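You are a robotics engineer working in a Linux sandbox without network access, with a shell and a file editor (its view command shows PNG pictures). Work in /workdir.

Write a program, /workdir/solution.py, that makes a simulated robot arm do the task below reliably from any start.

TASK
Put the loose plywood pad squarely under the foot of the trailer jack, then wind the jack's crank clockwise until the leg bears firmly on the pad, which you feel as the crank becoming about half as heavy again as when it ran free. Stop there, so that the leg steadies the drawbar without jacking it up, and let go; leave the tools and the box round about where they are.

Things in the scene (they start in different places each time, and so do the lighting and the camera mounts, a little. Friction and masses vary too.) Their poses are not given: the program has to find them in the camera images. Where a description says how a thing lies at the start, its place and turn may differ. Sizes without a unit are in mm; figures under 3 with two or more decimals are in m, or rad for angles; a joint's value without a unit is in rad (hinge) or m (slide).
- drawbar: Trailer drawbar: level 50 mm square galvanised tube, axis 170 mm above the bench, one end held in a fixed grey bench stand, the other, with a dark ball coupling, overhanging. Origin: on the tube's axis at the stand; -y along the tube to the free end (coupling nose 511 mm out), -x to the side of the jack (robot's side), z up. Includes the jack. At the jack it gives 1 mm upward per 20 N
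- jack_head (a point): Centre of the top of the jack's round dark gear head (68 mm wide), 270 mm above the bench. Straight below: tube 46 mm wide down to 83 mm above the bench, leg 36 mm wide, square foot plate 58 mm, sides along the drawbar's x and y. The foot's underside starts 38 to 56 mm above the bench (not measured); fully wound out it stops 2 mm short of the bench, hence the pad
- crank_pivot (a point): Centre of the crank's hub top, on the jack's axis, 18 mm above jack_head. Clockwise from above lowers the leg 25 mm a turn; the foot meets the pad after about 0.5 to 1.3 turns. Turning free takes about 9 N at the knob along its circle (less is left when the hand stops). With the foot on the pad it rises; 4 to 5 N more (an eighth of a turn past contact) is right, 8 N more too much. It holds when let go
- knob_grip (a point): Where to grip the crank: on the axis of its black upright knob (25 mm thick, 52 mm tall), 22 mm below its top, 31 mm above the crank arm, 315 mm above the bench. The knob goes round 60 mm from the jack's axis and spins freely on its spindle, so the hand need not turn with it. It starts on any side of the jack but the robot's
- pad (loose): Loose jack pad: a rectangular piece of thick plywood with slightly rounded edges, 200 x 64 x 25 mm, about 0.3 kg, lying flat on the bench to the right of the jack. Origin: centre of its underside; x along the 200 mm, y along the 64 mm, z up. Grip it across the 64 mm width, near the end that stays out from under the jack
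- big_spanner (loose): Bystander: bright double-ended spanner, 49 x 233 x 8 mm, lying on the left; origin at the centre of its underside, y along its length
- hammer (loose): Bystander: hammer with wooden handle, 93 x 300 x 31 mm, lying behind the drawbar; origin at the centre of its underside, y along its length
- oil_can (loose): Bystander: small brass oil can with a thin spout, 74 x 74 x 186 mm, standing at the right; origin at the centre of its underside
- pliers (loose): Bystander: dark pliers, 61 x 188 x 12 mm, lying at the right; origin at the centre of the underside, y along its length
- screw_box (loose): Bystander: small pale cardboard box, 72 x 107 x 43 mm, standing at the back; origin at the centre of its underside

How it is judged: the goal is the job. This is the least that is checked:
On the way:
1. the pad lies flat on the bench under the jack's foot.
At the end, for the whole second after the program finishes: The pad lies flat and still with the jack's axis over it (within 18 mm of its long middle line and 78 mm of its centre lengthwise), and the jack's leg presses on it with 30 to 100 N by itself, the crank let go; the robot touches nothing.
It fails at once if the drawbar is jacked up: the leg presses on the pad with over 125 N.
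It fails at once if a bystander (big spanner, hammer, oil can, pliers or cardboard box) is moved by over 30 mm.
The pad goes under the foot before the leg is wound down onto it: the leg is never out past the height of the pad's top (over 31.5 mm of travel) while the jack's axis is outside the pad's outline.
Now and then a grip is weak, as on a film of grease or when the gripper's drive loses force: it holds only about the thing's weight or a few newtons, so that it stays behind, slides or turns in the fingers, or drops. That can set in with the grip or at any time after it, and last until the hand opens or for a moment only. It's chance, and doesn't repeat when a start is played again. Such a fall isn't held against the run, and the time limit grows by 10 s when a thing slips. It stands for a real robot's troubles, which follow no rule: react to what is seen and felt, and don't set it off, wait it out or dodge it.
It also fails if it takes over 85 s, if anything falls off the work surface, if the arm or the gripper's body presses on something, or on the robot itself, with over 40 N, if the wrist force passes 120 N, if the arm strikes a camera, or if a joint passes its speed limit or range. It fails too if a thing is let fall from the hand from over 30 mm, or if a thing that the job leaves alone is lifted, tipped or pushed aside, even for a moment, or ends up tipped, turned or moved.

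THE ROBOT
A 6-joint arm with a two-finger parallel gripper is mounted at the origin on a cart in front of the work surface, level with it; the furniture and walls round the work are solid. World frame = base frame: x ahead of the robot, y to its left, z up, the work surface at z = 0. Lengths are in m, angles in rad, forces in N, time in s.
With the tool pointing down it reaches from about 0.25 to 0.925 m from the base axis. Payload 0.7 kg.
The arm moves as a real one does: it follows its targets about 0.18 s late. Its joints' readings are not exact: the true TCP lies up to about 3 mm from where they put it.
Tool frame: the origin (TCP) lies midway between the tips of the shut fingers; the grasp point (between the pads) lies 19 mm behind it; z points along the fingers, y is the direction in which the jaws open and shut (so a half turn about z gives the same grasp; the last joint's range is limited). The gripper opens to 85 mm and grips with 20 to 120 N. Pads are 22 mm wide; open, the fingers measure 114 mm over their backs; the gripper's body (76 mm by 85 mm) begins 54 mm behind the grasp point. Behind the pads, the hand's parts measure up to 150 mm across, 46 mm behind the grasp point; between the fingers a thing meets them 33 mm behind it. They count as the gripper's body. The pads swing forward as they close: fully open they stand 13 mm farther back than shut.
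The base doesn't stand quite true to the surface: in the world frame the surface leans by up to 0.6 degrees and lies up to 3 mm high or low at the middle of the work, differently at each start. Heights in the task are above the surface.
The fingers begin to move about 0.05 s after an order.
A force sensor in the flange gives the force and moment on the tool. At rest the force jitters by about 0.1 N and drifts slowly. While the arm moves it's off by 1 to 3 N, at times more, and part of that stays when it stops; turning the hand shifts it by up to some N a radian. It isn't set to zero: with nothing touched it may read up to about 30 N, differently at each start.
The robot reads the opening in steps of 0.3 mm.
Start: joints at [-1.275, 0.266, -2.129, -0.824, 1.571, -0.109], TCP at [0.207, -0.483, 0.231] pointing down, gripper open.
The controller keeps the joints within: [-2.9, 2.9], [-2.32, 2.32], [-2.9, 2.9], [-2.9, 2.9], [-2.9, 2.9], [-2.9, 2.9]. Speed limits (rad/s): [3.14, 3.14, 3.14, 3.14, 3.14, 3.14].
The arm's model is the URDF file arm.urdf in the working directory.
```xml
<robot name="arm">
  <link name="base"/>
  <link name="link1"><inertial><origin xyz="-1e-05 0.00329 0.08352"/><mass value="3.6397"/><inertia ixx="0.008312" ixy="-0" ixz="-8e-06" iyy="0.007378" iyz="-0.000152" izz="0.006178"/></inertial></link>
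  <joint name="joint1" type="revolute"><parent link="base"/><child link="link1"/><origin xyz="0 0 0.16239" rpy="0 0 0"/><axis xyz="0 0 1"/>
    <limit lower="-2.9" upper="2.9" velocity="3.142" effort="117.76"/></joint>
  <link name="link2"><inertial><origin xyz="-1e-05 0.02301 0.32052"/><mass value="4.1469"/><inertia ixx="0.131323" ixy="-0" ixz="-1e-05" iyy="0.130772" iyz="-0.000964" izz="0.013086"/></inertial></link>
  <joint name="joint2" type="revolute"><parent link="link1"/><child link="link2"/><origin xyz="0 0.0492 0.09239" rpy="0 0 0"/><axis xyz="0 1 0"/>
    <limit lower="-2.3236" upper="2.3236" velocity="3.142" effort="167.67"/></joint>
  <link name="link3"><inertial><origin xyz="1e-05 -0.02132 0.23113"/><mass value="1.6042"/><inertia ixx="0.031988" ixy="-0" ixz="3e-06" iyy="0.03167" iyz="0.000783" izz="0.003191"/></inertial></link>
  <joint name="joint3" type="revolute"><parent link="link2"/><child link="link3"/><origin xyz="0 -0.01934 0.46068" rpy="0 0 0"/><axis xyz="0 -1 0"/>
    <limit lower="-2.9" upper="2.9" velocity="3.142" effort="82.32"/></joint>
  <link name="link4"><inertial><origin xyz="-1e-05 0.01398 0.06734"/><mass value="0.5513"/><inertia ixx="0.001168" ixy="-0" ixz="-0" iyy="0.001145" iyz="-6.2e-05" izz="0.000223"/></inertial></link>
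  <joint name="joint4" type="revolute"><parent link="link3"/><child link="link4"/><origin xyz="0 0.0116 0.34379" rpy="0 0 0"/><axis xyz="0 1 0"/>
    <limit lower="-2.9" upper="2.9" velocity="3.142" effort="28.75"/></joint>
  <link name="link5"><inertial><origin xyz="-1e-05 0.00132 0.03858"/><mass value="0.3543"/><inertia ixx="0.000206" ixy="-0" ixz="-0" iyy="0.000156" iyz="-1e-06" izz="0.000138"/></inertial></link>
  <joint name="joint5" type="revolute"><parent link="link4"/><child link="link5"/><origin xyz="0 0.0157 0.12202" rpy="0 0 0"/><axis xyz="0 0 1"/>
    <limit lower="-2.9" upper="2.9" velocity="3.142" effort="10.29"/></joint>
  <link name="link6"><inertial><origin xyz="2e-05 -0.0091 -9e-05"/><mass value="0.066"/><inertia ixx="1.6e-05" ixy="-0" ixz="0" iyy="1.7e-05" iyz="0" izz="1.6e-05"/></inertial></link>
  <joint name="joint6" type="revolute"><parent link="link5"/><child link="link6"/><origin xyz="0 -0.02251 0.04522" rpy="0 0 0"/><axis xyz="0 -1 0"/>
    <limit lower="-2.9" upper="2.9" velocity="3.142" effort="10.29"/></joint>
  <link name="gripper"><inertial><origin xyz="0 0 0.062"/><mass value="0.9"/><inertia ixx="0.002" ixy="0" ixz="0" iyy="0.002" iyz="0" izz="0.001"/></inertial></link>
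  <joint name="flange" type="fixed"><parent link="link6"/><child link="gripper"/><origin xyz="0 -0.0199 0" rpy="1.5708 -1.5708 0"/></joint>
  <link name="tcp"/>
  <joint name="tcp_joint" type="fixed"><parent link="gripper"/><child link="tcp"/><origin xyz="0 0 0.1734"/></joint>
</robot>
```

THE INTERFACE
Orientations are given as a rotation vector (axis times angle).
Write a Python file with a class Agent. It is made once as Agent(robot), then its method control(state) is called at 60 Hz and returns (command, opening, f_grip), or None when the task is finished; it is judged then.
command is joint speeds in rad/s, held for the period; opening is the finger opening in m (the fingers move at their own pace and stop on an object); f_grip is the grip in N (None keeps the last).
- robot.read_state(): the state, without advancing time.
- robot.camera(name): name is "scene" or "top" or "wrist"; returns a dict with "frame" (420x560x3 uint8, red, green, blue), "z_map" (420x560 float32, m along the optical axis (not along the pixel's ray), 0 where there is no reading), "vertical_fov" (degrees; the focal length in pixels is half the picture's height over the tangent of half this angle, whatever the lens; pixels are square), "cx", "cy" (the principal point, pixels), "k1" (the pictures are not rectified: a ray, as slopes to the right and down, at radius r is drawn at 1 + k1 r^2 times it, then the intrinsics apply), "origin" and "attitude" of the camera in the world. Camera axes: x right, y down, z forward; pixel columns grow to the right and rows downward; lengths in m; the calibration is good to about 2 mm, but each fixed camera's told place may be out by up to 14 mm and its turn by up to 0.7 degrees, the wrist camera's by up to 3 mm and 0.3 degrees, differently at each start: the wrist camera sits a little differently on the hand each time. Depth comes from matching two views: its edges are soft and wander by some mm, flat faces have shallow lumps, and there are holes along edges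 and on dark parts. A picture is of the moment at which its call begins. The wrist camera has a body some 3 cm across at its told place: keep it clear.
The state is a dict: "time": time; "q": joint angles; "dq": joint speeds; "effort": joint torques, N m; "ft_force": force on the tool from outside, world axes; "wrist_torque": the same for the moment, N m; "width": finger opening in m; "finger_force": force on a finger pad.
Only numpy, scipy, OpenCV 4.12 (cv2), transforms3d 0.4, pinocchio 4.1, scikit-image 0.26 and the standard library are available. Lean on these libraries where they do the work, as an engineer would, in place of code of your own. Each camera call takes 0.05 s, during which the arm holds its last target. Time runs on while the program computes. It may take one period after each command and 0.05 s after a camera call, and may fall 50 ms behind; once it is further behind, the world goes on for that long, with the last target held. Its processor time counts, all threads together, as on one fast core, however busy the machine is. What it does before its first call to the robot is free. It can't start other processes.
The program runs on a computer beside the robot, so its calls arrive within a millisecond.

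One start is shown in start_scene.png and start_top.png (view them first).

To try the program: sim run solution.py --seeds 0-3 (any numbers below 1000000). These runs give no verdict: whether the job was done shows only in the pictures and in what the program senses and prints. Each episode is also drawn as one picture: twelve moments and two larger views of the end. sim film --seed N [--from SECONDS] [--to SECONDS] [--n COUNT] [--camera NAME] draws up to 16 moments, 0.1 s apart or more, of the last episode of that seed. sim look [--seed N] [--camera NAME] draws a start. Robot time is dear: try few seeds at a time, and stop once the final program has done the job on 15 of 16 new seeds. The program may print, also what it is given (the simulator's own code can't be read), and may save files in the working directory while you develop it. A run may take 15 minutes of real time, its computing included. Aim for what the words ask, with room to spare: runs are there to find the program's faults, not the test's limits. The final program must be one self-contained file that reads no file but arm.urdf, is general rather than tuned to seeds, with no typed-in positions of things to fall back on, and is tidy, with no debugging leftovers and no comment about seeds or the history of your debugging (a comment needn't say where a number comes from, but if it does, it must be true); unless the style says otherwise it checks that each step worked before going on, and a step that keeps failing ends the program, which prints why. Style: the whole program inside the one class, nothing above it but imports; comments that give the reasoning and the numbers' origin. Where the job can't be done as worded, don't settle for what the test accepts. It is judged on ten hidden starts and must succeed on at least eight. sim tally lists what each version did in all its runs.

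View /workdir/start_scene.png

View /workdir/start_top.png

```bash
cd /workdir; ls -la; cat arm.urdf; sim --help; sim run --help; sim film --help; sim look --help; nproc; python3 -V
```

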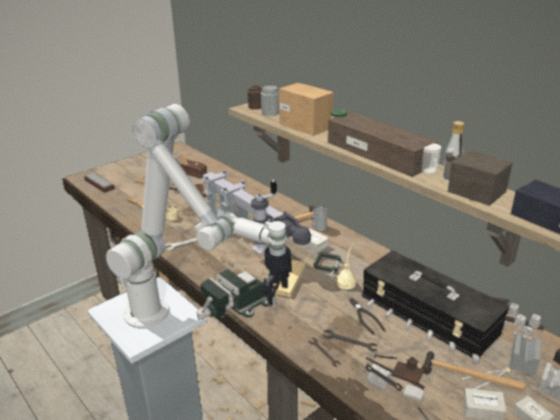

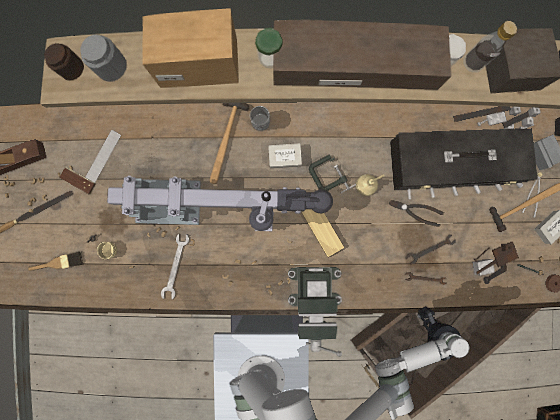

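```text
total 796
drwxr-xr-x  3 agent agent   4096 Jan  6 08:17 .
drwxr-xr-x 23 root  root    4096 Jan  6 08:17 ..
-rw-r--r--  1 agent agent   3029 Jan  1  1970 arm.urdf
drwxr-xr-x  2 agent agent   4096 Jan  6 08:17 pics
-rw-r--r--  1 agent agent 369666 Jan  1  1970 start_scene.png
-rw-r--r--  1 agent agent 422237 Jan  1  1970 start_top.png
<robot name="arm">
  <link name="base"/>
  <link name="link1"><inertial><origin xyz="-1e-05 0.00329 0.08352"/><mass value="3.6397"/><inertia ixx="0.008312" ixy="-0" ixz="-8e-06" iyy="0.007378" iyz="-0.000152" izz="0.006178"/></inertial></link>
  <joint name="joint1" type="revolute"><parent link="base"/><child link="link1"/><origin xyz="0 0 0.16239" rpy="0 0 0"/><axis xyz="0 0 1"/>
    <limit lower="-2.9" upper="2.9" velocity="3.142" effort="117.76"/></joint>
  <link name="link2"><inertial><origin xyz="-1e-05 0.02301 0.32052"/><mass value="4.1469"/><inertia ixx="0.131323" ixy="-0" ixz="-1e-05" iyy="0.130772" iyz="-0.000964" izz="0.013086"/></inertial></link>
  <joint name="joint2" type="revolute"><parent link="link1"/><child link="link2"/><origin xyz="0 0.0492 0.09239" rpy="0 0 0"/><axis xyz="0 1 0"/>
    <limit lower="-2.3236" upper="2.3236" velocity="3.142" effort="167.67"/></joint>
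  <link name="link3"><inertial><origin xyz="1e-05 -0.02132 0.23113"/><mass value="1.6042"/><inertia ixx="0.031988" ixy="-0" ixz="3e-06" iyy="0.03167" iyz="0.000783" izz="0.003191"/></inertial></link>
  <joint name="joint3" type="revolute"><parent link="link2"/><child link="link3"/><origin xyz="0 -0.01934 0.46068" rpy="0 0 0"/><axis xyz="0 -1 0"/>
    <limit lower="-2.9" upper="2.9" velocity="3.142" effort="82.32"/></joint>
  <link name="link4"><inertial><origin xyz="-1e-05 0.01398 0.06734"/><mass value="0.5513"/><inertia ixx="0.001168" ixy="-0" ixz="-0" iyy="0.001145" iyz="-6.2e-05" izz="0.000223"/></inertial></link>
  <joint name="joint4" type="revolute"><parent link="link3"/><child link="link4"/><origin xyz="0 0.0116 0.34379" rpy="0 0 0"/><axis xyz="0 1 0"/>
    <limit lower="-2.9" upper="2.9" velocity="3.142" effort="28.75"/></joint>
  <link name="link5"><inertial><origin xyz="-1e-05 0.00132 0.03858"/><mass value="0.3543"/><inertia ixx="0.000206" ixy="-0" ixz="-0" iyy="0.000156" iyz="-1e-06" izz="0.000138"/></inertial></link>
  <joint name="joint5" type="revolute"><parent link="link4"/><child link="link5"/><origin xyz="0 0.0157 0.12202" rpy="0 0 0"/><axis xyz="0 0 1"/>
    <limit lower="-2.9" upper="2.9" velocity="3.142" effort="10.29"/></joint>
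  <link name="link6"><inertial><origin xyz="2e-05 -0.0091 -9e-05"/><mass value="0.066"/><inertia ixx="1.6e-05" ixy="-0" ixz="0" iyy="1.7e-05" iyz="0" izz="1.6e-05"/></inertial></link>
  <joint name="joint6" type="revolute"><parent link="link5"/><child link="link6"/><origin xyz="0 -0.02251 0.04522" rpy="0 0 0"/><axis xyz="0 -1 0"/>
    <limit lower="-2.9" upper="2.9" velocity="3.142" effort="10.29"/></joint>
  <link name="gripper"><inertial><origin xyz="0 0 0.062"/><mass value="0.9"/><inertia ixx="0.002" ixy="0" ixz="0" iyy="0.002" iyz="0" izz="0.001"/></inertial></link>
  <joint name="flange" type="fixed"><parent link="link6"/><child link="gripper"/><origin xyz="0 -0.0199 0" rpy="1.5708 -1.5708 0"/></joint>
  <link name="tcp"/>
  <joint name="tcp_joint" type="fixed"><parent link="gripper"/><child link="tcp"/><origin xyz="0 0 0.1734"/></joint>
</robot>usage: sim [-h] {run,look,film,tally} ...

positional arguments:
  {run,look,film,tally}

options:
  -h, --help            show this help message and exit
usage: sim run [-h] [--seeds SEEDS] [--film] program

positional arguments:
  program

options:
  -h, --help     show this help message and exit
  --seeds SEEDS
  --film
usage: sim film [-h] [--seed SEED] [--from START] [--to STOP] [--n N]
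                [--camera CAMERA]

options:
  -h, --help       show this help message and exit
  --seed SEED
  --from START
  --to STOP
  --n N
  --camera CAMERA
usage: sim look [-h] [--seed SEED] [--camera CAMERA]

options:
  -h, --help       show this help message and exit
  --seed SEED
  --camera CAMERA
4
Python 3.13.15
```

```bash
cd /workdir; for s in 0 1 2 3; do sim look --seed $s --camera top; done; sim look --seed 0 --camera wrist; sim look --seed 0; ls pics; sim tally
```

```text
picture: /workdir/pics/look_1.png
picture: /workdir/pics/look_2.png
picture: /workdir/pics/look_3.png
picture: /workdir/pics/look_4.png
picture: /workdir/pics/look_5.png
picture: /workdir/pics/look_6.png
look_1.png
look_2.png
look_3.png
look_4.png
look_5.png
look_6.png
no runs yet
```

View /workdir/pics/look_1.png

View /workdir/pics/look_2.png

View /workdir/pics/look_3.png

View /workdir/pics/look_4.png

View /workdir/pics/look_5.png

View /workdir/pics/look_6.png

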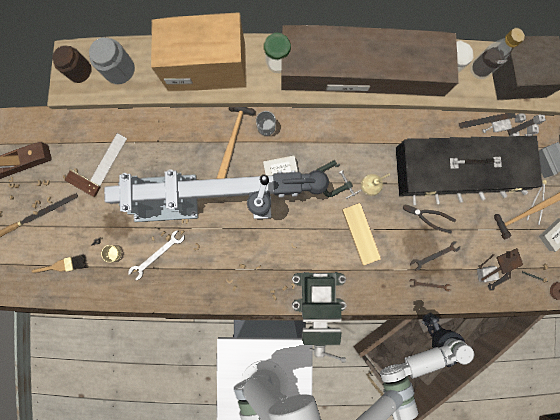

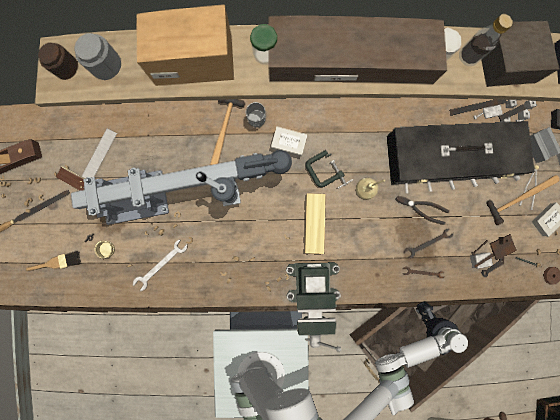

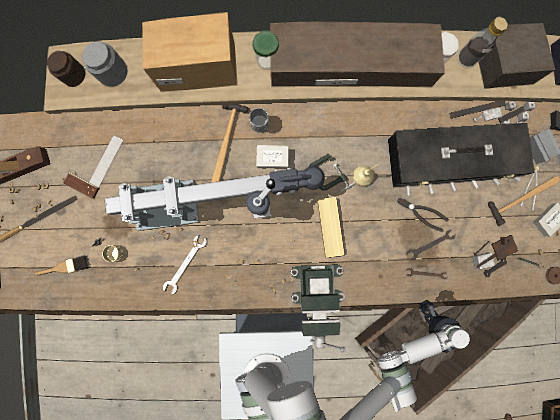

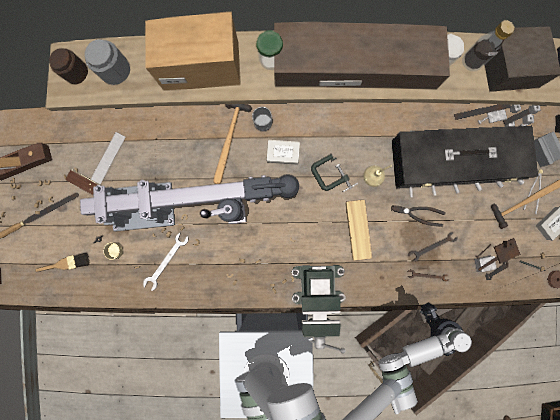

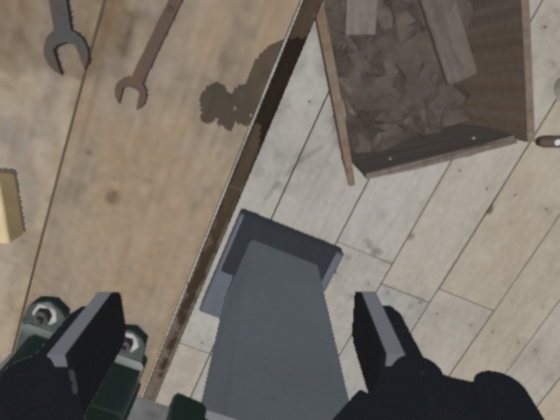

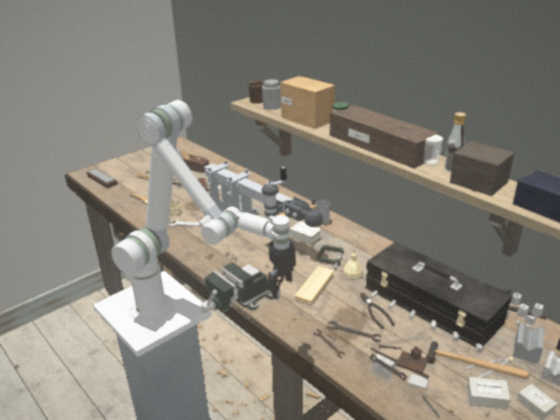

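```bash
cd /workdir; mkdir -p dev data; cat > dev/cap0.py <<'E'
import numpy as np, pickle, os, time
class Agent:
    def __init__(s, robot): s.r=robot
    def control(s, st):
        d={n:s.r.camera(n) for n in ('top','scene','wrist')}
        d['st']=st
        for n in ('top','scene','wrist'):
            print(n,{k:v for k,v in d[n].items() if k not in('frame','z_map')})
        print(st)
        pickle.dump(d,open('/workdir/data/start_%d.pkl'%(time.time()*1000%1e8),'wb'))
        return None
E
sim run dev/cap0.py --seeds 0-1; ls data pics
```

```text
seed 0: ran (1.45 s)
  peaks (forces smoothed over 0.04 s; joint_speed as a share of its limit): {'wrist_N': 0.01, 'joint_speed': 0.0}
  printed:
    top {'vertical_fov': 50.44747494200894, 'cx': 280.6267671811518, 'cy': 205.67914358308727, 'k1': -0.14596390812478213, 'origin': array([ 0.46842292, -0.05763704,  1.50841287]), 'attitude': array([-2.17006372,  2.17705557, -0.09259314])}
    scene {'vertical_fov': 41.891375565263886, 'cx': 280.7229111166115, 'cy': 214.30306490810506, 'k1': -0.03705067596053589, 'origin': array([-0.6453166 , -1.47789245,  1.27129133]), 'attitude': array([-1.97218793,  0.78389355, -0.40054268])}
    wrist {'vertical_fov': 55.48729068443042, 'cx': 275.57098606761303, 'cy': 209.01314765162124, 'k1': -0.018332580823060662, 'origin': array([ 0.22664234, -0.56603429,  0.37179258]), 'attitude': array([ 0.60890261, -2.97612951, -0.4911999 ])}
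    {'time': 0.0, 'q': array([-1.27510614,  0.26620404, -2.12905414, -0.82313385,  1.57080069,
           -0.1091199 ]), 'dq': array([ 0.00057183, -0.00022582, -0.00159468, -0.00065464, -0.00113829,
           -0.00020677]), 'effort': array([-2.08005439e-02, -1.66494248e+01,  9.19104367e+00, -2.54583322e+00,
           -6.72556175e-03,  1.22080978e-02]), 'ft_force': array([ 3.110251  ,  5.84767872, -9.78655447]), 'wrist_torque': array([ 0.18610766, -0.01340843,  0.05164537]), 'finger_force': 0.0, 'width': 0.085504}
seed 1: ran (1.45 s)
  peaks (forces smoothed over 0.04 s; joint_speed as a share of its limit): {'wrist_N': 0.01, 'joint_speed': 0.0}
  printed:
    top {'vertical_fov': 50.44747494200894, 'cx': 280.6267671811518, 'cy': 205.67914358308727, 'k1': -0.14596390812478213, 'origin': array([ 0.47042289, -0.05609353,  1.49556687]), 'attitude': array([-2.17198864,  2.21357767, -0.06448645])}
    scene {'vertical_fov': 41.891375565263886, 'cx': 280.7229111166115, 'cy': 214.30306490810506, 'k1': -0.03705067596053589, 'origin': array([-0.61533545, -1.44937516,  1.28174501]), 'attitude': array([-1.99188403,  0.756586  , -0.41903398])}
    wrist {'vertical_fov': 55.48729068443042, 'cx': 275.57098606761303, 'cy': 209.01314765162124, 'k1': -0.018332580823060662, 'origin': array([ 0.22664259, -0.56603534,  0.37179552]), 'attitude': array([ 0.60889207, -2.97612948, -0.49119592])}
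    {'time': 0.0, 'q': array([-1.27510313,  0.26621291, -2.12906532, -0.82314361,  1.57079934,
           -0.10909517]), 'dq': array([-5.03187347e-04,  3.49410420e-04, -1.23982060e-03, -1.00569840e-05,
            1.96013203e-03,  1.00690506e-03]), 'effort': array([  0.16405206, -21.60836545,   9.17757663,  -2.53784137,
             0.0352327 ,   0.02836107]), 'ft_force': array([ 0.83483864, -5.66761049, -2.52610054]), 'wrist_torque': array([0.0171782 , 0.00375766, 0.00469558]), 'finger_force': 0.0, 'width': 0.085504}
2 run
data:
start_23600968.pkl
start_23601034.pkl

pics:
look_1.png
look_2.png
look_3.png
look_4.png
look_5.png
look_6.png
```

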